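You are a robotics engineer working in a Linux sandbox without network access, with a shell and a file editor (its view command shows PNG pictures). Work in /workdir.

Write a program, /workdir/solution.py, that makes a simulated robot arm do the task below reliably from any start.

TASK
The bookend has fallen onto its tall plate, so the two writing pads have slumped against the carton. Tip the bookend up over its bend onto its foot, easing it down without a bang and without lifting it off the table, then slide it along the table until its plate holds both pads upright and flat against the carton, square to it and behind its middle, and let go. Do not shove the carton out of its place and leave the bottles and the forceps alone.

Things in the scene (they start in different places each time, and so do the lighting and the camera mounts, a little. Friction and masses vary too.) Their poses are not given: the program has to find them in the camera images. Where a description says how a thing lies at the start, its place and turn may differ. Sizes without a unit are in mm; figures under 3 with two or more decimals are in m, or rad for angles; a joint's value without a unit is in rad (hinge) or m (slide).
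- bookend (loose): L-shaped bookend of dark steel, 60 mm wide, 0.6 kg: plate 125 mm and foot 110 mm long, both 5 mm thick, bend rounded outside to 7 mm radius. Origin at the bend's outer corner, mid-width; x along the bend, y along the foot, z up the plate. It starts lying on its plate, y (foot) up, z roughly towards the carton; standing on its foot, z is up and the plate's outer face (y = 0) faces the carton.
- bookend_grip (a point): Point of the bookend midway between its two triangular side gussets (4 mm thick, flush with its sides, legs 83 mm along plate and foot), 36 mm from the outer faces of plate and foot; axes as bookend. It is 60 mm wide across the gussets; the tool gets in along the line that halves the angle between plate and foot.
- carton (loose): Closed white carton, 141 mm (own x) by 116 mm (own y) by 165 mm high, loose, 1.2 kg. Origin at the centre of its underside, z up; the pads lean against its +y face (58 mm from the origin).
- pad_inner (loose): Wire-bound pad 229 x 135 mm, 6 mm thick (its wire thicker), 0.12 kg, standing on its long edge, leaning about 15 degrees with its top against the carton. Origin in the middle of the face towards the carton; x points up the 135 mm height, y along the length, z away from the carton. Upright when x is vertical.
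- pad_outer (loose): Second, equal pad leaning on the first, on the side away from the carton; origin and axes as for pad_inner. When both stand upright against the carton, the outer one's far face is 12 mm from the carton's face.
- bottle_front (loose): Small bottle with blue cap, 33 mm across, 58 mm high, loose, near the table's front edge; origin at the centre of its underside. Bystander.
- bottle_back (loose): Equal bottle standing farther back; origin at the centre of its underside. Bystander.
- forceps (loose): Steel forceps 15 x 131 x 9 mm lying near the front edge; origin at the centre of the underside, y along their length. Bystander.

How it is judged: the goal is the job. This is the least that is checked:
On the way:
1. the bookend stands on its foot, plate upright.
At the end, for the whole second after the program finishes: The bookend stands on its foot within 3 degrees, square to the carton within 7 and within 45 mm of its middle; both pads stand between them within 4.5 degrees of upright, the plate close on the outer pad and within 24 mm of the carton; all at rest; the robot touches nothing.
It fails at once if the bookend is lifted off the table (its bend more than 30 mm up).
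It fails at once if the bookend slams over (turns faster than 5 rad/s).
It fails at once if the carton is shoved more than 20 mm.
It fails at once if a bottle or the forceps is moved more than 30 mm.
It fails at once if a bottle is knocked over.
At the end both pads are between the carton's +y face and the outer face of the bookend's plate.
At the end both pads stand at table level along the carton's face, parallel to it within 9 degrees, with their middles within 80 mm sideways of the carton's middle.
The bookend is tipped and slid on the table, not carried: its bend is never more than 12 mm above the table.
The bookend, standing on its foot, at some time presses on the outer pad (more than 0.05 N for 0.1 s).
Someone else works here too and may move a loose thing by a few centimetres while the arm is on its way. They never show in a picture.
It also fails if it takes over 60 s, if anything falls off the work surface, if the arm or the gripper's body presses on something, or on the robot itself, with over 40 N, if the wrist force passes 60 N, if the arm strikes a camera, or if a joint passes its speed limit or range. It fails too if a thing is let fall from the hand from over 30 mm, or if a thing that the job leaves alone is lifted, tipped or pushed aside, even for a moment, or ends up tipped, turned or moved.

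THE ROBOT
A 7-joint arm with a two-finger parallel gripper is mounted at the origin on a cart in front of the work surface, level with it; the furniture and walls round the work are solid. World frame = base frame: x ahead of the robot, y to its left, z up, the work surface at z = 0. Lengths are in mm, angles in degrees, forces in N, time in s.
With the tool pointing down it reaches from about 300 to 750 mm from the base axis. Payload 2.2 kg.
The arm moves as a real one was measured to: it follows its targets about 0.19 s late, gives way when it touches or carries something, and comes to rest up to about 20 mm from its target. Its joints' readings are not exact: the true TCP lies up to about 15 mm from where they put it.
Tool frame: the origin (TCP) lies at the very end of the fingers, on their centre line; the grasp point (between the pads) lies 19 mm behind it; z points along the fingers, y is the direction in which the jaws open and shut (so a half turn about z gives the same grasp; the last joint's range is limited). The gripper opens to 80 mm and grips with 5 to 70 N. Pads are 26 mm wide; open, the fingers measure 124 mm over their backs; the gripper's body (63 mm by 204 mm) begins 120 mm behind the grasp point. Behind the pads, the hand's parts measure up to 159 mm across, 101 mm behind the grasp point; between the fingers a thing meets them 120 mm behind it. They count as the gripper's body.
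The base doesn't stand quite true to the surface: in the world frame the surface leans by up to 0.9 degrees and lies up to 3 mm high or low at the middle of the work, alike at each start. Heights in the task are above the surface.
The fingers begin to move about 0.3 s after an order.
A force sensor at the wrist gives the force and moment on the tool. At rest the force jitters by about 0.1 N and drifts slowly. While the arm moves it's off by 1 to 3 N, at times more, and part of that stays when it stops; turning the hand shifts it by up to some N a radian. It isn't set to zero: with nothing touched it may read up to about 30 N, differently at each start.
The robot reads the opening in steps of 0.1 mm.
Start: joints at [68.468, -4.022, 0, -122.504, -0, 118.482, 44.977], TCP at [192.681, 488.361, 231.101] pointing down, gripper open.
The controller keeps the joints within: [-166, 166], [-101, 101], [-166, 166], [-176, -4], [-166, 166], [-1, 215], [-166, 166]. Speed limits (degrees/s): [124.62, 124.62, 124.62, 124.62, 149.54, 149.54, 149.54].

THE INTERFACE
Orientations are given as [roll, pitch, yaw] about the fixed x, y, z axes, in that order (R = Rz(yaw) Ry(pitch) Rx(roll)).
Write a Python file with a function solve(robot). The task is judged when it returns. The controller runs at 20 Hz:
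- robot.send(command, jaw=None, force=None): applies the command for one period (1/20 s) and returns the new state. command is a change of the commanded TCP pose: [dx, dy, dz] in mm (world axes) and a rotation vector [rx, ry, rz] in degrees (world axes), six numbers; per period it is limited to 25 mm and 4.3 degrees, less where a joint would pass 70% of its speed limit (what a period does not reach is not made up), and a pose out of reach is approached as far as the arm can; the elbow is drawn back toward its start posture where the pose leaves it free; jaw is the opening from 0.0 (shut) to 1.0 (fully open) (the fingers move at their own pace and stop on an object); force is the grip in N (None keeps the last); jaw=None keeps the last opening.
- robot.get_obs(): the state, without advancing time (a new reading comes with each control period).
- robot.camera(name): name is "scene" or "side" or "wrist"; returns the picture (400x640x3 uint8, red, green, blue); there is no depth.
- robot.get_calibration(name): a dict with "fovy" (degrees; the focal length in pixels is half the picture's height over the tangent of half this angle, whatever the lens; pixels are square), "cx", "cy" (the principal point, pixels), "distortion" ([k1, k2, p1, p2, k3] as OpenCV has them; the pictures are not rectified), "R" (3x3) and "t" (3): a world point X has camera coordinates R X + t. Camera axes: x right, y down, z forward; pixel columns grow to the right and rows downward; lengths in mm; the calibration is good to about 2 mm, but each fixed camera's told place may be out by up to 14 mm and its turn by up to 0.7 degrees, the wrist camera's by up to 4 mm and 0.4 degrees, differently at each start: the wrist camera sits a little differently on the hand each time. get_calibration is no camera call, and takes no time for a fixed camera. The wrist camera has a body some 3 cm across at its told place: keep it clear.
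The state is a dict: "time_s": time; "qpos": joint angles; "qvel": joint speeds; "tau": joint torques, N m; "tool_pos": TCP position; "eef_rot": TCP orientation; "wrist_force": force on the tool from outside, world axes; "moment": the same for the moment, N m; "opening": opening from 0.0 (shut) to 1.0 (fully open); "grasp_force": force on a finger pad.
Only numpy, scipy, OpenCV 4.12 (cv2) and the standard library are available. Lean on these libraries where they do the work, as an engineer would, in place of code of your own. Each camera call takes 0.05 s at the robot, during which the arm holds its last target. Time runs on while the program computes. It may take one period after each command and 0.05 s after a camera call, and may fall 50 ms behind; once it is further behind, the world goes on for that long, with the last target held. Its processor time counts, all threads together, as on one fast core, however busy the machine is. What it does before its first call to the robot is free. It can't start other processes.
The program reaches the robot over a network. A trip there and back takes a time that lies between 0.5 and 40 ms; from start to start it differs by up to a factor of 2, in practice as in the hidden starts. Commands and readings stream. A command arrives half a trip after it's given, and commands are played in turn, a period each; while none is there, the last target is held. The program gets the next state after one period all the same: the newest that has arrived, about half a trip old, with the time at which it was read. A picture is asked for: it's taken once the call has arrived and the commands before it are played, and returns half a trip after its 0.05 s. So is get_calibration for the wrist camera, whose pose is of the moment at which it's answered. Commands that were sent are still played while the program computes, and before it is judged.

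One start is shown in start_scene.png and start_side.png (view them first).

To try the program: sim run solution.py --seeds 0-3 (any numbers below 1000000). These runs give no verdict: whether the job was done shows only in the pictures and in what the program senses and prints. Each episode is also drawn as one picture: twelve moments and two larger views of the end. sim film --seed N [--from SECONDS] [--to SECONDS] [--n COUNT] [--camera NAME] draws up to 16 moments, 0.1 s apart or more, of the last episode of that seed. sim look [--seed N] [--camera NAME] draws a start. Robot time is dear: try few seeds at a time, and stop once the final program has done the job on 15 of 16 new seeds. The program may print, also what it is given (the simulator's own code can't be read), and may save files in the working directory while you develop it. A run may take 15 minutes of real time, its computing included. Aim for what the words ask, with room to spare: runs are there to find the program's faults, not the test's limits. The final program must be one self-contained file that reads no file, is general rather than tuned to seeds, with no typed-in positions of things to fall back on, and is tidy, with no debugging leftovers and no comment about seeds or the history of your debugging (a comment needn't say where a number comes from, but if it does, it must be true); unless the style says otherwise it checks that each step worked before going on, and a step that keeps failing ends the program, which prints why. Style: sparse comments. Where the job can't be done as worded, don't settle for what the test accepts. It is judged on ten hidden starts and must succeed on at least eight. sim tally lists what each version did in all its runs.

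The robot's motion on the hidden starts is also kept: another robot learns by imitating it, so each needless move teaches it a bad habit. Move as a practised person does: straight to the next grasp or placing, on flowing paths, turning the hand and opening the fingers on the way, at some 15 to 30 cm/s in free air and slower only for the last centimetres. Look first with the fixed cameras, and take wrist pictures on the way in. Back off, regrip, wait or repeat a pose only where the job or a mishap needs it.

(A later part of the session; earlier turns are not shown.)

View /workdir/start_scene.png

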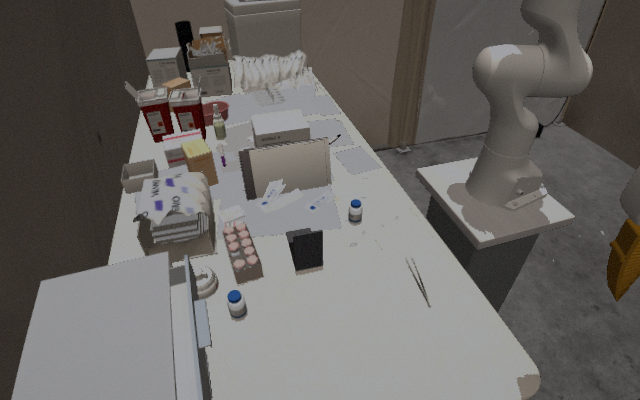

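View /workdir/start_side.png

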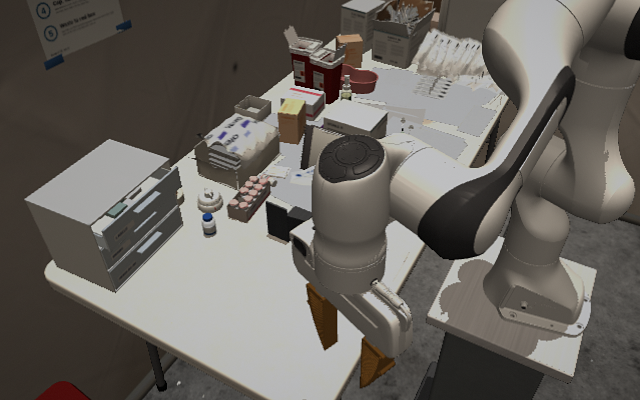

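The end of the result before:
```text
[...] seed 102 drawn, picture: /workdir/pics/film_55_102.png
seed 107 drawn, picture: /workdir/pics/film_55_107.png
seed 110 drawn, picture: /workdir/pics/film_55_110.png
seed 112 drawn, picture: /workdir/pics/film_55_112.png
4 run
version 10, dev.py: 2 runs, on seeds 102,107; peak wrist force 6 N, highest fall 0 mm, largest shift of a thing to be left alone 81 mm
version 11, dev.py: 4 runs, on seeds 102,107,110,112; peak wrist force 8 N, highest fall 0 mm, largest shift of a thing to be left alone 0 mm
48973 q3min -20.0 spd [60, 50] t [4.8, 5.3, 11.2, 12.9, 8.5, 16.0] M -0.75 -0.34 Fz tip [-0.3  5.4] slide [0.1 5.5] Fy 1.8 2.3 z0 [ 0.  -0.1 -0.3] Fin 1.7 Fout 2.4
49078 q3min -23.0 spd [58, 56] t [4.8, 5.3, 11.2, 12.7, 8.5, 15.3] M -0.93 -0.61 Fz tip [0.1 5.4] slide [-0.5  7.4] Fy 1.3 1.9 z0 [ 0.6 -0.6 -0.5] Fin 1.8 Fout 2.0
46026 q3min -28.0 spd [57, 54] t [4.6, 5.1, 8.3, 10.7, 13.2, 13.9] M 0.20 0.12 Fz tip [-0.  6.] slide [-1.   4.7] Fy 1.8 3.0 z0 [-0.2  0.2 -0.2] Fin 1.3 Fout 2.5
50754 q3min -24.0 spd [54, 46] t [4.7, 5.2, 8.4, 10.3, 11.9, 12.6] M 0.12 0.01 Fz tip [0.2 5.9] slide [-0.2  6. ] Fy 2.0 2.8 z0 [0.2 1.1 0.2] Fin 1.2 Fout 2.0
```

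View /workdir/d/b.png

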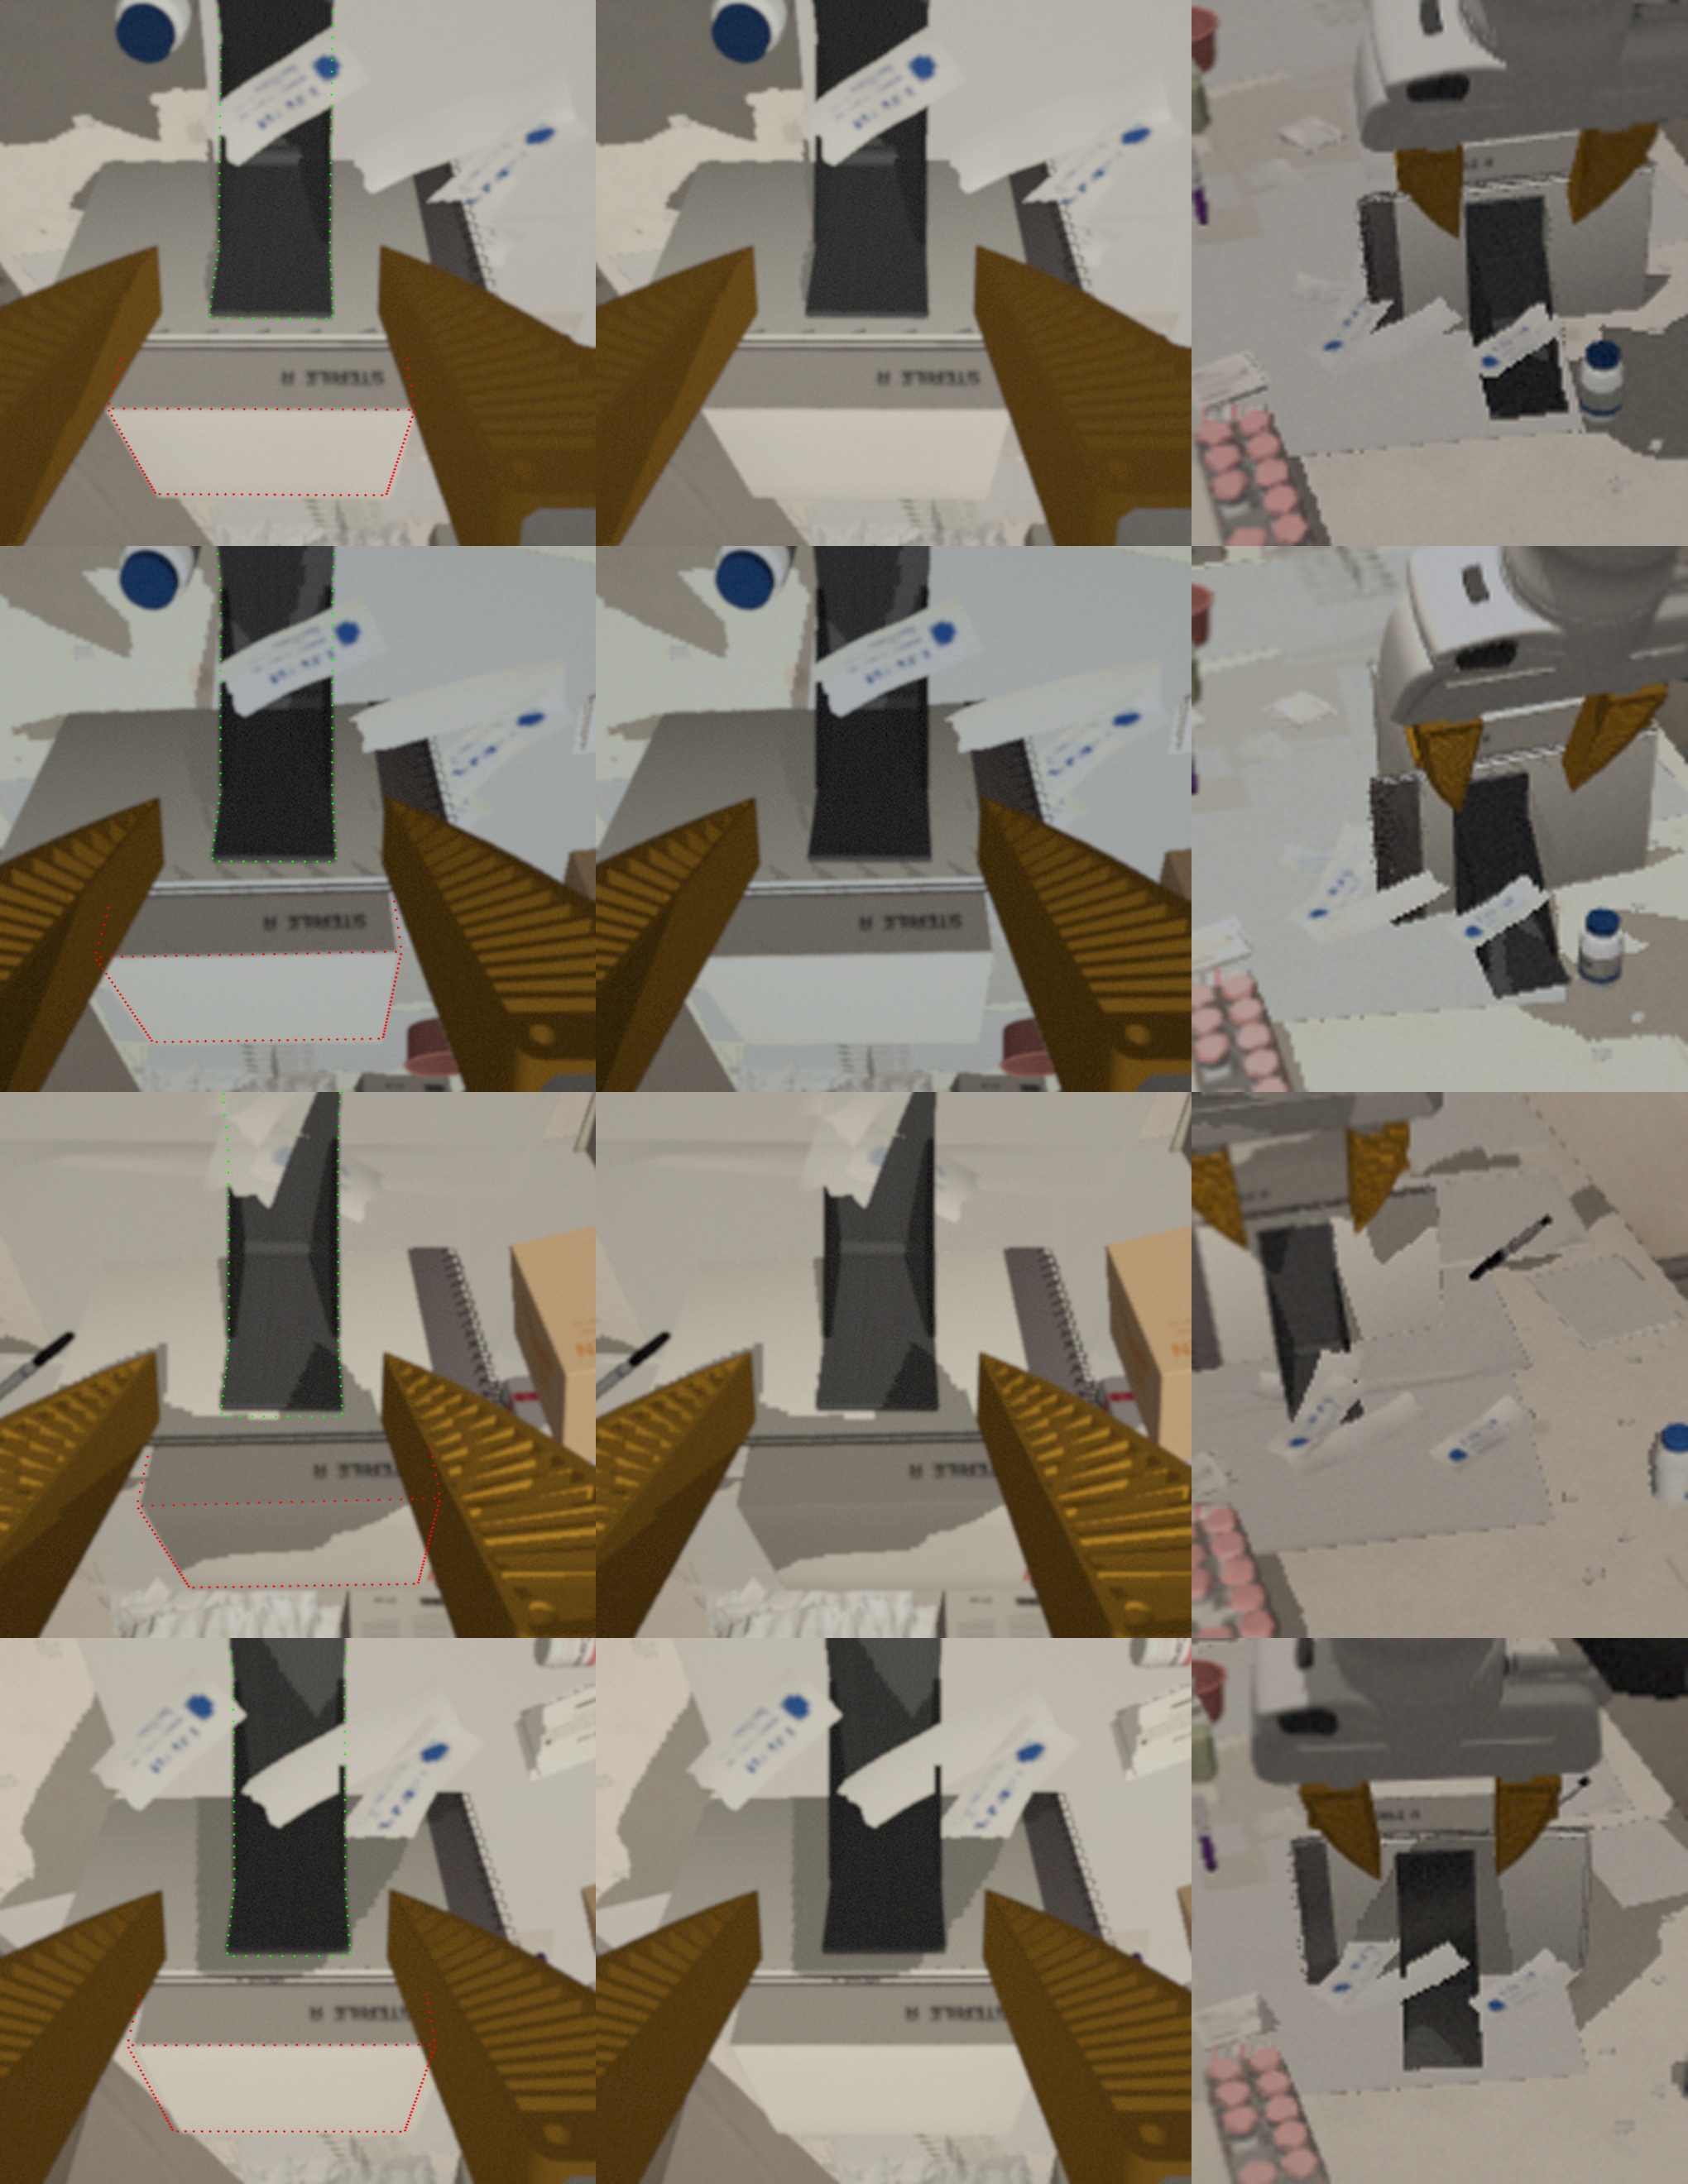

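```bash
cd /workdir && cat p_vision.py p_motion.py | grep -v '#DBG' > solution.py; python3 -m pyflakes solution.py; awk 'length>120' solution.py; wc -l solution.py; sed -n 1,420p solution.py
```

```bash
cd /workdir && sed -n '421,$p' solution.py; cat m.py m2.py
```

```text
706 solution.py
"""Tip the fallen bookend onto its foot and slide it against the pads. Lengths in mm, angles in degrees."""
import cv2
import numpy as np
from scipy.interpolate import BPoly
from scipy.optimize import least_squares
from scipy.spatial.transform import Rotation

cv2.setNumThreads(1)

DT = 0.05
LAG = 0.2
CARTON_FACE = 58
PADS_THICKNESS = 12
BEND_RADIUS = 7
RUN_IN = 55  # the bookend is square to the carton from this far before its goal
SEATED = -0.8  # tilt asked of the standing bookend, so that its whole foot bears
BOTTLE_RADIUS = 17
# Boxes (half width, from y, to y) about the held bookend that may be lower than a bottle: foot, fingers, wrist camera.
LEANING_FOOTPRINT = (30, 0, 110), (60, 0, 88), (28, 195, 235)
STEEP_FOOTPRINT = (30, 0, 110), (56, 0, 55)
TOOL_DOWN = np.array([[0.0, 1, 0], [1, 0, 0], [0, 0, -1]])
FREE, LEVEL, STILL = np.eye(3), np.diag([1.0, 1.0, 0.0]), np.zeros((3, 3))  # directions the arm corrects in


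class Failure(Exception):
    pass


def turn(axis, degrees):
    return cv2.Rodrigues(np.radians(degrees) * np.eye(3)["xyz".index(axis)])[0]


def from_rotvec(degrees):
    return cv2.Rodrigues(np.radians(np.asarray(degrees, float)))[0]


def to_rotvec(R):
    return Rotation.from_matrix(R).as_rotvec(degrees=True)


def place(points, pose):
    """Points of a thing that stands on the table at pose = (x, y, yaw), in the world."""
    return points @ turn("z", pose[2]).T + [pose[0], pose[1], 0]


def away(pose):
    """The pose's y axis: out of the carton's face, or along the standing bookend's foot."""
    return turn("z", pose[2])[:, 1]


def ease(u):
    u = np.clip(u, 0, 1)
    return u * u * (3 - 2 * u)


def capped(v, limit):
    return v * min(1.0, limit / (np.linalg.norm(v) + 1e-9))


def grid(*axes):
    return np.stack(np.meshgrid(*axes), -1).reshape(-1, len(axes))


def span(half, step):
    return np.arange(-half, half + step / 2, step)


# ---------------------------------------------------------------- pictures

def sample(image, uv):
    uv = uv.astype(np.float32)
    return cv2.remap(image, uv[..., 0], uv[..., 1], cv2.INTER_LINEAR, borderMode=cv2.BORDER_REPLICATE)


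class View:
    """An undistorted picture with its pinhole camera."""

    def __init__(self, picture, calibration):
        f = picture.shape[0] / 2 / np.tan(np.radians(calibration["fovy"] / 2))
        self.K = np.array([[f, 0, calibration["cx"]], [0, f, calibration["cy"]], [0, 0, 1]])
        self.R, self.t = self.told = np.array(calibration["R"]), np.array(calibration["t"])
        self.rgb = cv2.undistort(picture, self.K, np.asarray(calibration["distortion"], float))
        self.hsv = cv2.cvtColor(self.rgb, cv2.COLOR_RGB2HSV)
        self.grey = cv2.cvtColor(self.rgb, cv2.COLOR_RGB2GRAY).astype(np.float32)
        fingers = cv2.inRange(self.hsv, (8, 110, 25), (30, 255, 255))
        self.hidden = cv2.dilate(cv2.morphologyEx(fingers, cv2.MORPH_OPEN, np.ones((3, 3))), np.ones((9, 9)))
        self.hidden[:3] = self.hidden[-3:] = self.hidden[:, :3] = self.hidden[:, -3:] = 255
        self.slopes = {}

    def project(self, points):
        h = points @ (self.K @ self.R).T + self.K @ self.t
        return h[..., :2] / h[..., 2:]

    def blobs(self, mask, z, least, most):
        """Places (x, y) at height z of the mask's blobs within the arm's reach that cover least to most mm^2."""
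        _, _, stats, centres = cv2.connectedComponentsWithStats(mask)
        eye = -self.R.T @ self.t
        rays = np.c_[centres, np.ones(len(centres))] @ np.linalg.inv(self.K).T @ self.R
        depth = (z - eye[2]) / rays[:, 2]
        xy = (eye + rays * depth[:, None])[:, :2]
        area, radius = stats[:, cv2.CC_STAT_AREA] * (depth / self.K[0, 0]) ** 2, np.hypot(*xy.T)
        return list(xy[(depth > 0) & (least < area) & (area < most) & (300 < radius) & (radius < 850)])

    def slope(self, blur):
        """Gradient of the log brightness, scaled so that a step reads about its height."""
        if blur not in self.slopes:
            log = cv2.GaussianBlur(np.log(self.grey + 10), (0, 0), blur)
            both = [cv2.Sobel(log, cv2.CV_32F, *d, ksize=1, scale=1.25 * blur) for d in ((1, 0), (0, 1))]
            self.slopes[blur] = cv2.merge(both)
        return self.slopes[blur]


def dot_edges(segments, spacing):
    """Points along (a, b) segments, with the direction and the number of each one's segment."""
    points, along, number = [], [], []
    for i, (a, b) in enumerate(np.array(segments, float)):
        length = np.linalg.norm(b - a)
        n = max(1, round(length / spacing))
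        points.append(a + np.outer((np.arange(n) + 0.5) / n, b - a))
        along.append(np.tile((b - a) / length, (n, 1)))
        number.append(np.full(n, i))
    return np.vstack(points), np.vstack(along), np.concatenate(number)


def inside(corners, uv):
    hull = cv2.convexHull(corners.astype(np.float32))[:, 0]
    side = np.roll(hull, -1, 0) - hull
    d = uv[:, None] - hull
    return (side[:, 0] * d[..., 1] - side[:, 1] * d[..., 0] >= 0).all(1)


class Model:
    """Points on a thing's edges. The image normals of a dark thing point to the brighter side."""

    def __init__(self, segments, spacing, contrast=0.3, dark=True):
        self.contrast, self.dark = contrast, dark
        self.points, self.along, self.number = dot_edges(segments, spacing)

    def pixels(self, view, pose):
        uv = view.project(place(self.points, pose))
        d = view.project(place(self.points + self.along, pose)) - uv
        return uv, d[:, ::-1] * [-1, 1] / (np.linalg.norm(d, axis=1, keepdims=True) + 1e-9)

    def edges(self, view, pose):
        return self.points, self.pixels(view, pose)[1], self.number


class Bookend(Model):
    """The bookend's silhouette; tilt is 90 when it lies on its plate and 0 when it stands on its foot."""

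    def __init__(self, tilt):
        bend = [(0, 7), (2, 2), (7, 0)]
        plate, gusset, foot = [(5, 125), (0, 125)], [(83, 5), (5, 83)], [(110, 0), (110, 5)]
        outline = bend + foot + gusset + plate
        segments = [((x, *a), (x, *b)) for x in (-30, 30) for a, b in zip(outline, outline[1:] + outline[:1])]
        segments += [((-30, *a), (30, *a)) for a in bend + foot + plate]
        R = turn("x", tilt)
        super().__init__(np.array(segments) @ R.T, 6)
        profiles = plate + [(5, 5), (0, 7)], foot + [(5, 5), (7, 0)], gusset + bend
        self.parts = [np.array([(x, *p) for x in (-30, 30) for p in profile]) @ R.T for profile in profiles]

    def edges(self, view, pose):
        uv, normals = self.pixels(view, pose)
        parts = [view.project(place(part, pose)) for part in self.parts]
        ahead, behind = (np.any([inside(p, uv + s * normals) for p in parts], 0) for s in (0.05, -0.05))
        keep = ahead != behind
        normals[ahead] *= -1
        return self.points[keep], normals[keep], self.number[keep]


def carton_top(rim_only=False):
    """The carton's edges that show above the pads, or only the rim of its front face."""
    x, y, z = 70.5, CARTON_FACE, 165
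    top = [(x, y, z), (-x, y, z), (-x, -y, z), (x, -y, z)]
    segments = list(zip(top, top[1:] + top[:1])) + [(c, (*c[:2], 137)) for c in top[:2]]
    return Model(segments[:1] if rim_only else segments, 4 if rim_only else 5, contrast=0.08, dark=False)


def leaning_pads():
    """The outer pad's dark binding and dark top edge, in the frame of a carton centred behind it."""
    def face(x, up):
        return x, CARTON_FACE + 47 - 35 * up, 132 * up
    return Model([(face(86, 0.3), face(86, 1)), (face(113, 1), face(113, 0.3)), (face(86, 1), face(-110, 1))], 8)


LYING, STANDING = Bookend(90), Bookend(0)
CARTON, RIM, PADS = carton_top(), carton_top(rim_only=True), leaning_pads()


def search(view, model, around, shifts, turns, blur):
    """The pose among the given shifts and turns that puts most of the model's edges on the picture's."""
    best, best_score = None, -np.inf
    for yaw in around[2] + turns:
        pose = np.r_[around[:2], yaw]
        points, normals, number = model.edges(view, pose)
        uv = view.project(place(points, pose) + np.pad(shifts, ((0, 0), (0, 1)))[:, None])
        steps = np.tanh(np.einsum("ijk,jk->ij", sample(view.slope(blur), uv), normals) / model.contrast)
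        score = steps.mean(1) if model.dark else abs(steps @ (number[:, None] == np.unique(number))).sum(1)
        if score.max() > best_score:
            best, best_score = pose + np.r_[shifts[score.argmax()], 0], score.max()
    return best


def match(view, model, pose, reach):
    """Model points, normals and the picture's edges found within reach pixels of them; also the share found."""
    points, normals, number = model.edges(view, pose)
    uv = view.project(place(points, pose))
    offsets = span(reach + 1.5, 0.5)
    lines = uv[:, None] + offsets[:, None] * normals[:, None]
    tangents = normals[:, None, ::-1] * [1, -1]
    profile = sum(sample(view.grey, lines + s * tangents) for s in (-1, 0, 1)) / 3
    rise = profile[:, 4:] - profile[:, :-4]
    if not model.dark:
        rise *= np.sign(np.bincount(number, np.tanh(rise[:, len(offsets) // 2 - 2] / 5)))[number, None]
    offsets, before, here, after = offsets[3:-3], rise[:, :-2], rise[:, 1:-1], rise[:, 2:]
    strength = np.where(here >= np.maximum(before, after), here / (profile[:, 1:-5] + 10), 0)
    k = (strength * np.exp(-0.5 * (offsets / (1.5 * reach)) ** 2)).argmax(1)
    a, b, c, strength = (v[np.arange(len(k)), k] for v in (before, here, after, strength))
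    shift = offsets[k] + 0.25 * np.clip((c - a) / np.maximum(2 * b - a - c, 1e-6), -1, 1)
    shown = sample(view.hidden, uv[None])[0] == 0
    found = shown & (strength > 0.4 * model.contrast)
    pixels = uv + shift[:, None] * normals
    return points[found], normals[found], pixels[found], found.sum() / max(shown.sum(), 30)


def misfit(view, world_points, normals, pixels):
    return ((view.project(world_points) - pixels) * normals).sum(1)


def refine(view, model, pose, reaches):
    """The model's pose fitted to the picture's edges, and the share of its edges that then agree."""
    start = pose
    for reach in reaches:
        points, normals, pixels, share = match(view, model, pose, reach)
        if len(points) < 10:
            return start, 0.0
        fit = least_squares(lambda p: np.r_[misfit(view, place(points, p), normals, pixels), (p - start) / 30],
                            pose, loss="soft_l1", f_scale=0.4, max_nfev=8)
        pose = fit.x
    return pose, share * np.mean(abs(fit.fun) < 1.2)


def locate_bookend(view, around, half_width, half_turn):
    pose = search(view, LYING, around, grid(span(half_width, 4), span(half_width, 4)), span(half_turn, 6), 1.5)
    return refine(view, LYING, pose, (3, 2, 1.5))


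def find_bookend(view):
    """Try the dark blobs, then paler ones, as glare can lighten the steel."""
    best, best_share = None, 0.0
    for level in np.array([0.45, 0.65, 0.8]) * np.percentile(view.grey, 75):
        dark = cv2.morphologyEx((view.grey < level).astype(np.uint8), cv2.MORPH_OPEN, np.ones((5, 5)))
        for p in view.blobs(dark, 45, 3000, 25000):
            pose, share = locate_bookend(view, np.r_[p + [0, 20], 0], 32, 48)
            if share > 0.8:
                return pose, share
            if share > best_share:
                best, best_share = pose, share
    return best, best_share


def find_carton(view, around, half_width, half_turn):
    """The pads show well and give the distance of the carton's face; its own faint edges give its middle."""
    shifts = grid(span(half_width, 7), span(half_width, 7))
    pads, pads_share = refine(view, PADS, search(view, PADS, around, shifts, span(half_turn, 4), 1.5), (3, 2))
    axes = turn("z", pads[2])[:2, :2]
    carton = search(view, CARTON, pads, grid(span(24, 2), span(6, 2)) @ axes.T, span(4, 2), 0.8)
    carton, share = refine(view, CARTON, carton, (2, 1.5))
    shift = np.clip((carton - pads)[:2] @ axes, [-20, 0], [20, 4])
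    yaw = pads[2] + np.clip(carton[2] - pads[2], -3, 4) / 2
    return np.r_[pads[:2] + axes @ shift, yaw], (share + pads_share) / 2


def measure_gap(view, plate):
    """Distance from the standing bookend's plate to the carton's face, or None if the carton's rim does not show."""
    # The plate's lit top merges with the pad behind it, so go by where its dark inner face ends.
    ys = np.arange(25, -10, -0.5)
    lines = view.project(place(grid(span(20, 2), ys, [125]), plate)).reshape(len(ys), -1, 2)
    profile = np.median(sample(view.grey, lines), 1) + 10
    lit = profile > 1.25 * np.median(profile[:16])
    if not lit.any():
        return None
    plate = np.r_[place(np.array([0, ys[lit.argmax()] - 5, 0]), plate)[:2], plate[2]]
    around = np.r_[place(np.array([0, -CARTON_FACE - 26, 0]), plate)[:2], plate[2]]
    shifts = grid(span(24, 3), span(24, 1.5)) @ turn("z", plate[2])[:2, :2].T
    carton, share = refine(view, RIM, search(view, CARTON, around, shifts, span(4, 2), 1.5), (4, 2))
    return (plate[:2] - carton[:2]) @ away(carton)[:2] - CARTON_FACE if share > 0.5 else None


def find_bottles(view):
    return view.blobs(cv2.inRange(view.hsv, (100, 70, 35), (120, 255, 255)), 54, 130, 900)


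def sight_bookend(view, model, pose):
    """Fit (x, y, yaw, z) of the bookend in a wrist picture, as the arm's readings place it.

    The view is left shifted and leant so that the table lies at z = 0 in it.
    """
    p, (R, t) = np.r_[pose, 0, 0], view.told

    def move_camera(p):
        pivot, lean = np.r_[p[:2], 0], from_rotvec([p[4], p[5], 0])
        view.R, view.t = R @ lean, R @ (pivot - lean @ pivot + [0, 0, p[3]]) + t

    def residuals(p):
        move_camera(p)
        return np.r_[misfit(view, place(points, p), normals, pixels), p[3:] / [15, 0.7, 0.7]]

    for reach in (9, 4, 2):
        move_camera(p)
        points, normals, pixels, share = match(view, model, p, reach)
        if len(points) < 15:
            return pose, 0.0
        fit = least_squares(residuals, p, loss="soft_l1", f_scale=0.6, max_nfev=6)
        p = fit.x
    move_camera(p)
    return p[:4], share * np.mean(abs(fit.fun) < 1.5)


# ---------------------------------------------------------------- the arm

class Arm:
    """Follows a stream of wanted poses, trimming the commands for the arm's sag and friction."""

    def __init__(self, robot):
        self.robot = robot
        self.states = []
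        self.read(robot.get_obs())
        self.wanted = [(self.time, self.p, self.R)]
        self.sent_p, self.sent_R = self.p, self.R
        self.error, self.trim_p, self.trim_r = np.zeros(3), np.zeros(3), np.zeros(3)
        self.wrist = robot.get_calibration("wrist")
        self.mount = self.wrist["R"] @ self.R, self.wrist["R"] @ self.p + self.wrist["t"]

    def read(self, obs):
        self.time, self.p, self.opening = obs["time_s"], np.array(obs["tool_pos"]), 80 * obs["opening"]
        self.R = Rotation.from_euler("xyz", obs["eef_rot"], degrees=True).as_matrix()
        self.states.append((self.time, self.p, self.R, np.array(obs["wrist_force"])))

    @staticmethod
    def pose_at(track, time):
        track = track[-12:]
        k = np.interp(time, [s[0] for s in track], range(len(track)))
        a, b, w = track[int(k)], track[min(int(k) + 1, len(track) - 1)], k % 1
        return a[1] + w * (b[1] - a[1]), from_rotvec(w * to_rotvec(b[2] @ a[2].T)) @ a[2]

    def force(self, count, skip=0):
        """Mean of count force readings, leaving out the newest skip."""
        return np.mean([s[3] for s in self.states[-count - skip:][:count]], 0)

    def step(self, p, R, jaw=None, servo=FREE):
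        """One period towards the pose; the place is corrected only within the directions that servo projects on."""
        due_p, due_R = self.pose_at(self.wanted, self.time - LAG)
        self.error = servo @ (due_p - self.p)
        self.trim_p = capped(self.trim_p + 0.12 * capped(self.error, 10), 35)
        if servo.any():
            self.trim_r = capped(self.trim_r + 0.1 * capped(to_rotvec(due_R @ self.R.T), 2), 6)
        move = capped(p + self.trim_p + 0.35 * capped(self.error, 15) - self.sent_p, 22)
        swing = capped(to_rotvec(from_rotvec(self.trim_r) @ R @ self.sent_R.T), 3.5)
        self.sent_p, self.sent_R = self.sent_p + move, from_rotvec(swing) @ self.sent_R
        self.read(self.robot.send(np.r_[move, swing], jaw=jaw, force=60))
        if self.time - self.wanted[-1][0] > 1.5 * DT:
            self.wanted.append((self.time - DT, *self.wanted[-1][1:]))
        self.wanted.append((self.time, p, R))

    def settle(self):
        """Want the pose that the arm has, keeping its command."""
        self.wanted = [(self.time, self.p, self.R)]
        self.trim_p, self.trim_r = self.sent_p - self.p, to_rotvec(self.sent_R @ self.R.T)

    def glide(self, points, end_R, seconds):
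        _, start, start_R = self.wanted[-1]
        curve, swing = bezier([start, *points]), to_rotvec(end_R @ start_R.T)
        for s in ease(np.linspace(0, 1, round(seconds / DT) + 1)[1:]):
            self.step(curve(s), from_rotvec(s * swing) @ start_R)
        for _ in range(round(LAG / DT)):
            self.step(points[-1], end_R)

    def look(self, name):
        picture = self.robot.camera(name)
        self.read(self.robot.get_obs())
        if name != "wrist":
            return View(picture, self.robot.get_calibration(name))
        p, R = self.pose_at(self.states, self.time - DT)
        R = self.mount[0] @ R.T
        return View(picture, dict(self.wrist, R=R, t=self.mount[1] - R @ p))


def bezier(points):
    return BPoly(np.array(points)[:, None], [0, 1])


def advance(curve, u, distance):
    """The parameter after going on by distance along the curve, and the length then left."""
    us = np.linspace(u, 1, 30)
    lengths = np.r_[0, np.cumsum(np.linalg.norm(np.diff(curve(us), axis=0), axis=1))]
    return np.interp(distance, lengths, us), max(lengths[-1] - distance, 0.0)


def approach_curve(start, end, axis):
    """From afar the hand arcs round the base: on the chord the arm would pass its shoulder singularity and twist."""
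    distance = np.linalg.norm(end - start)
    if distance < 250:
        return bezier([start, end - 0.4 * distance * axis, end])

    def swung_out(share, radius):
        xy = (start + share * (end - start))[:2]
        return np.r_[xy * max(1, radius / np.linalg.norm(xy)), 260]

    return bezier([start, swung_out(0.35, 600), swung_out(0.75, 650), end - 160 * axis, end - 80 * axis, end])


def clearance(poses, bottle, footprint):
    """A bottle's distance from the footprint, at each of the bookend's poses."""
    local = ((bottle - poses[..., :2]) @ [1, 1j]) * np.exp(-1j * np.radians(poses[..., 2]))
    return np.min([abs(local - np.clip(local.real, -half_width, half_width) - 1j * np.clip(local.imag, near, far))
                   for half_width, near, far in footprint], 0) - BOTTLE_RADIUS


def plan_slide(start, goal, bottles, footprint, margin):
```

```text
    """Distances before the goal and the bookend's poses there: making for the goal, but swerving round bottles."""
    across, out = np.r_[turn("z", goal[2])[:2, 0], 0, 0], np.r_[away(goal)[:2], 0, 0]
    length = (start - goal) @ out
    ahead = np.linspace(0, length, 100)
    t = np.clip((ahead - RUN_IN) / (length - RUN_IN), 0, 1)
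    poses = goal + np.outer(ahead, out) + np.outer(t * t * (2 - t) * ((start - goal) @ across), across)
    poses[:, 2] += (start[2] - goal[2]) * ease((t - 0.2) / 0.8)
    steps = np.arange(0, 120, 2)
    for bottle in bottles:
        nearest = poses[np.linalg.norm(poses[:, :2] + 50 * out[:2] - bottle, axis=1).argmin()]
        aside = across * np.sign((nearest[:2] - bottle) @ across[:2])
        blocked = clearance(poses[:, None] + steps[:, None] * aside, bottle, footprint) < margin
        needed = (blocked * (steps + 2)).max(1)
        since_start = (length - ahead)[:, None]
        ramp_in = ease(since_start / np.maximum(length - ahead, 30))
        ramp_out = 1 - ease((ahead - ahead[:, None]) / np.clip(ahead - 40, 45, 150))
        poses += np.outer((needed * ramp_in * ramp_out).max(1), aside)
    return ahead, poses


# ---------------------------------------------------------------- the job

class Job:
    """Bookend poses are (x, y, yaw, z) of its outer corner as it rests on the table, by the arm's readings."""

    def __init__(self, robot):
        self.arm = Arm(robot)
        self.drag = -np.inf  # force that sliding took in the last push, lest a push from rest mistake it for the carton

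    def run(self):
        self.survey()
        for _ in range(3):
            if self.reach() and self.grip():
                break
            self.back_off()
        else:
            raise Failure("the bookend could not be gripped")
        self.tip()
        self.find_goal()
        self.check_standing()
        path = self.choose_path()
        for overrun in (30, 10, 10):
            felt = self.slide(*path, overrun)
            self.let_go()
            gap = self.withdraw()
            # The pictured gap is good to only a few mm, so touch counts for more.
            if felt if gap is None else gap < PADS_THICKNESS + (9 if felt else 3):
                print(f"Done: carton {'felt' if felt else 'not felt'}, gap to the plate",
                      "not seen" if gap is None else f"seen as {gap:.0f} mm")
                return
            self.regrip([self.via, self.released[0]], self.released[1], 1.8)
            left = 10 if gap is None else gap - PADS_THICKNESS
            self.goal = self.pose - np.r_[left * away(self.pose)[:2], 0, 0]
            path = np.array([0, left]), np.array([self.goal, self.pose])
        raise Failure("the pads do not close up to the carton")

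    def survey(self):
        for _ in range(3):
            view = self.arm.look("scene")
            bookend, share = find_bookend(view)
            if share < 0.55:
                continue
            self.carton, share = find_carton(view, np.r_[bookend[0], bookend[1] - 400, 0], 175, 24)
            if share > 0.4:
                break
        else:
            raise Failure("the bookend and the carton were not both found")
        self.pose, self.pose_in_scene, self.bottles = np.r_[bookend, 0], bookend, find_bottles(view)
        # The hand leans towards the carton to grip, less so where the carton is near.
        room = np.linalg.norm(self.carton[:2] - bookend[:2]) - CARTON_FACE
        self.lean = np.interp(room, [230, 290], [33, 38])

    def grasp_pose(self, pose):
        R = turn("z", pose[2]) @ turn("x", self.lean) @ TOOL_DOWN
        return place(np.array([0, -36, 36 + pose[3]]), pose) + 19 * R[:, 2], R

    def sight_lying(self):
        view = self.arm.look("wrist")
        rough = search(view, LYING, self.pose, grid(span(56, 4), span(56, 4)), span(16, 8), 3.0)
        pose, share = sight_bookend(view, LYING, np.r_[rough, 0])
        if share > 0.55:
            self.pose = pose
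        return share > 0.55

    def reach(self):
        """One curve from where the hand is to the grasp, steered by wrist pictures on the way in."""
        arm, aim = self.arm, self.pose.copy()
        _, start, start_R = arm.wanted[-1]
        left = np.linalg.norm(self.grasp_pose(aim)[0] - start)
        u, speed, seen, waited, looks = 0.0, 0.0, False, 0, [185, 105, 48]
        self.zero = arm.force(3)
        while left > 0:
            aim += capped(0.3 * (self.pose - aim), 4)
            p, R = self.grasp_pose(aim)
            curve = approach_curve(start, p, R[:, 2])
            speed = min(speed + 30, np.interp(left, [0, 40, 130, 300], [25, 70, 140, 290]))
            if np.linalg.norm(self.pose - aim) > 20:
                speed = min(speed, 0.6 * left)
            if left > 36 and (not seen or np.linalg.norm(self.pose - aim) + abs(arm.error @ R[:, 1]) > 6):
                speed = min(speed, max(4 * (left - 40), 0))
                waited += left < 45
            u, left = advance(curve, u, speed * DT)
            R = from_rotvec((1 - ease((u - 0.1) / 0.75)) * to_rotvec(start_R @ R.T)) @ R
            arm.step(curve(u), R, jaw=0.0 if left < 4 else 1.0)
            if looks and left < looks[0]:
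                looks.pop(0)
                seen = self.sight_lying()
            if left > 60:
                self.zero = arm.force(6)
            elif waited > 30 or np.linalg.norm(arm.force(2) - self.zero) > 8:
                return False
        return True

    def grip(self):
        arm = self.arm
        _, p, R = arm.wanted[-1]
        for _ in range(3):
            arm.step(p, R, jaw=0.0)
        pose, share = locate_bookend(arm.look("scene"), self.pose_in_scene, 48, 12)
        self.scene_offset = self.pose[:2] - pose[:2] if share > 0.4 else np.zeros(2)
        self.zero = arm.force(5)
        if not self.close(p, R):
            return False
        # Closing has centred the bookend between the fingers and squared it to them.
        across = turn("z", self.pose[2])[:2, 0]
        self.pose[:2] += across * (across @ (arm.p[:2] - self.pose[:2]))
        self.pose[2] = np.degrees(np.arctan2(arm.R[1, 1], arm.R[0, 1]))
        # From here on the pose is the one it will stand at, on the other side of the bend's axis.
        self.pose[:2] -= 2 * BEND_RADIUS * away(self.pose)[:2]
        self.take_hold(90)
        return True

    def close(self, p, R):
        arm = self.arm
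        for _ in range(30):
            before = arm.opening
            arm.step(p, R, jaw=0.0, servo=STILL)
            if arm.opening < 70 and before - arm.opening < 0.3:
                break
        return self.holding()

    def holding(self):
        return 54 < self.arm.opening < 62

    @staticmethod
    def frame(pose, tilt):
        """The point on the bend's axis and the axes of the bookend, tilted from standing at pose towards its plate."""
        return place(np.array([0, BEND_RADIUS, BEND_RADIUS + pose[3]]), pose), turn("z", pose[2]) @ turn("x", tilt)

    def take_hold(self, tilt):
        arm = self.arm
        origin, axes = self.frame(self.pose, tilt)
        self.hold = axes.T @ (arm.p - origin), axes.T @ arm.R
        arm.settle()

    def guide(self, pose, tilt=SEATED):
        """One period of moving the held bookend, pressed on the table with 2 N besides its weight."""
        arm = self.arm
        load = arm.force(2) - self.zero
        if not self.holding():
            raise Failure("the bookend slipped from the fingers")
        if np.linalg.norm(load) > 25:
            raise Failure("the bookend is blocked")
        arm.trim_p[2] += np.clip(0.12 * (load[2] - 2), -1, 1)
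        origin, axes = self.frame(pose, tilt)
        arm.step(origin + axes @ self.hold[0], axes @ self.hold[1], servo=LEVEL)

    def held_pose(self):
        axes = self.arm.R @ self.hold[1].T
        corner = self.arm.p - axes @ (self.hold[0] + [0, BEND_RADIUS, BEND_RADIUS])
        return np.array([corner[0], corner[1], np.degrees(np.arctan2(axes[1, 0], axes[0, 0])), corner[2]])

    def tip(self):
        """Roll the bookend over its bend, slowing to nothing as the foot lands."""
        out = away(self.pose)[:2]
        # Where the wrist would end up out of reach, the bookend is drawn towards the carton as it rolls.
        beyond_reach = max(np.linalg.norm(self.pose[:2] + 270 * out) - 745, 0)
        roll = np.r_[(BEND_RADIUS * np.pi / 2 - 1.4 * beyond_reach) * out, 0, 0]
        for s in ease(np.linspace(0, 1, 61)[1:]):
            self.guide(self.pose + s * roll, 90 + s * (SEATED - 90))
        self.pose = self.pose + roll

    def find_goal(self):
        """Look again while the foot lands, since things may have been moved."""
        view = self.arm.look("scene")
        self.guide(self.pose)
        carton, share = find_carton(view, self.carton, 56, 12)
        if share > 0.5:
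            self.carton = carton
        now = find_bottles(view)
        hidden = [b for b in self.bottles if all(np.linalg.norm(b - other) > 60 for other in now)]
        self.bottles = [b + self.scene_offset for b in now + hidden]
        spot = place(np.array([0, CARTON_FACE + PADS_THICKNESS, 0]), self.carton)[:2] + self.scene_offset
        self.goal = np.r_[spot, self.carton[2], self.pose[3]]

    def check_standing(self):
        self.guide(self.pose)
        _, share = sight_bookend(self.arm.look("wrist"), STANDING, self.held_pose())
        upright = (self.arm.R @ self.hold[1].T)[2, 2] > np.cos(np.radians(5))
        if share < 0.25 or not upright:
            raise Failure("the bookend does not stand on its foot")

    def choose_path(self):
        """A path that clears the bottles; where one stands close by the goal, that takes a steeper grip."""
        def plan(footprint, margin, most_off_middle):
            ahead, poses = plan_slide(self.pose, self.goal, self.bottles, footprint, margin)
            off_middle = np.linalg.norm(poses[ahead <= 5][-1, :2] - self.goal[:2])
            clear = all(clearance(poses, b, footprint).min() > 2 for b in self.bottles)
            return (ahead, poses) if clear and off_middle < most_off_middle else None

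        path = plan(LEANING_FOOTPRINT, 13, 20)
        if path is None:
            self.let_go()
            self.pose = self.held_pose()
            R = turn("z", self.pose[2]) @ turn("x", -20) @ TOOL_DOWN
            self.regrip([place(np.array([0, 27, 42 + self.pose[3]]), self.pose) + 19 * R[:, 2]], R, 1.2)
            path = plan(STEEP_FOOTPRINT, 13, 33) or plan(STEEP_FOOTPRINT, 7, 36)
        if path is None:
            raise Failure("a bottle stands where the bookend has to go")
        return path

    def slide(self, distances, poses, overrun):
        """Slide on and push the pads upright until the carton is felt (True) or the goal is passed by overrun."""
        arm, out = self.arm, away(self.goal)
        ahead, speed, felt, drag = distances[-1], 0.0, False, self.drag
        while not felt and ahead > -overrun - 4:
            speed = min(speed + 20, np.interp(ahead, [10, RUN_IN, 155], [18, 70, 190]))
            ahead -= speed * DT
            pose = np.array([np.interp(ahead, distances, column) for column in poses.T])
            pose[:2] += min(ahead, 0) * out[:2]
            self.guide(pose)
            drag = max(arm.force(8, skip=7) @ out, self.drag)
            rise = arm.force(2) @ out - drag
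            stalled = (arm.states[-4][1] - arm.p) @ out < 1.2
            felt = ahead < 40 and rise > (1.7 if stalled else 3.2)
        self.pose, self.drag = self.held_pose(), drag + 0.5
        return felt

    def let_go(self):
        """Relax the arm before the fingers open, or it would spring against the pads."""
        arm = self.arm
        arm.settle()
        arm.trim_p += capped(arm.force(2) - self.zero, 8)
        _, p, R = arm.wanted[-1]
        for i in range(30):
            if self.holding():
                arm.trim_p += capped(0.2 * (arm.force(2) - self.zero), 1)
            arm.step(p, R, jaw=1.0 if i > 1 else None, servo=STILL)
            if i > 1 and arm.opening > 75:
                self.released = p, R
                return
        raise Failure("the fingers do not open")

    def back_off(self):
        self.let_go()
        _, p, R = self.arm.wanted[-1]
        self.arm.glide([p - 90 * R[:, 2]], R, 1.0)
        pose, share = find_bookend(self.arm.look("scene"))
        if share > 0.55:
            self.pose, self.pose_in_scene = np.r_[pose, 0], pose

    def withdraw(self):
        """Draw the hand back and up; from there, the gap between plate and carton, or None if it does not show."""
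        arm, (p, R) = self.arm, self.released
        self.via = p - 55 * R[:, 2]
        over = place(np.array([0, 66, 150 + self.pose[3]]), self.pose)
        arm.glide([self.via, over], turn("z", self.pose[2]) @ turn("x", -32) @ TOOL_DOWN, 1.3)
        view = arm.look("wrist")
        pose, share = sight_bookend(view, STANDING, self.pose)
        if share < 0.3:
            raise Failure("the bookend is not seen standing where it was let go")
        return measure_gap(view, pose)

    def regrip(self, points, R, seconds):
        self.arm.glide(points, R, seconds)
        self.zero = self.arm.force(3)
        if not self.close(points[-1], R):
            raise Failure("the bookend could not be gripped again")
        self.take_hold(0)


def solve(robot):
    try:
        Job(robot).run()
    except Failure as failure:
        print("Stopped:", failure)
import cv2,glob,numpy as np
for name,r in (('a',range(100,108)),('b',range(108,116))):
    ims=[cv2.resize(cv2.imread(sorted(glob.glob(f'pics/film_*_{s}.png'))[-1])[675:],None,fx=.8,fy=.8,interpolation=cv2.INTER_AREA) for s in r]
    cv2.imwrite(f'd/{name}.png',np.vstack([np.hstack(ims[i:i+2]) for i in range(0,8,2)]))
import cv2,glob,numpy as np,sys
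out=[]
for s in range(int(sys.argv[1]),int(sys.argv[2])+1):
    f=sorted(glob.glob(f'pics/film_*_{s}.png'))
    if not f: continue
    im=cv2.imread(f[-1]);a=im[90:200,90:240];b=im[540:650,990:1140]
    t=cv2.resize(np.hstack([a,b]),None,fx=2.1,fy=2.1,interpolation=cv2.INTER_CUBIC);cv2.putText(t,str(s),(5,220),0,.8,(0,0,255),2);out.append(t)
while len(out)%3: out.append(out[0]*0)
cv2.imwrite('d/a.png',np.vstack([np.hstack(out[i:i+3]) for i in range(0,len(out),3)]))
```

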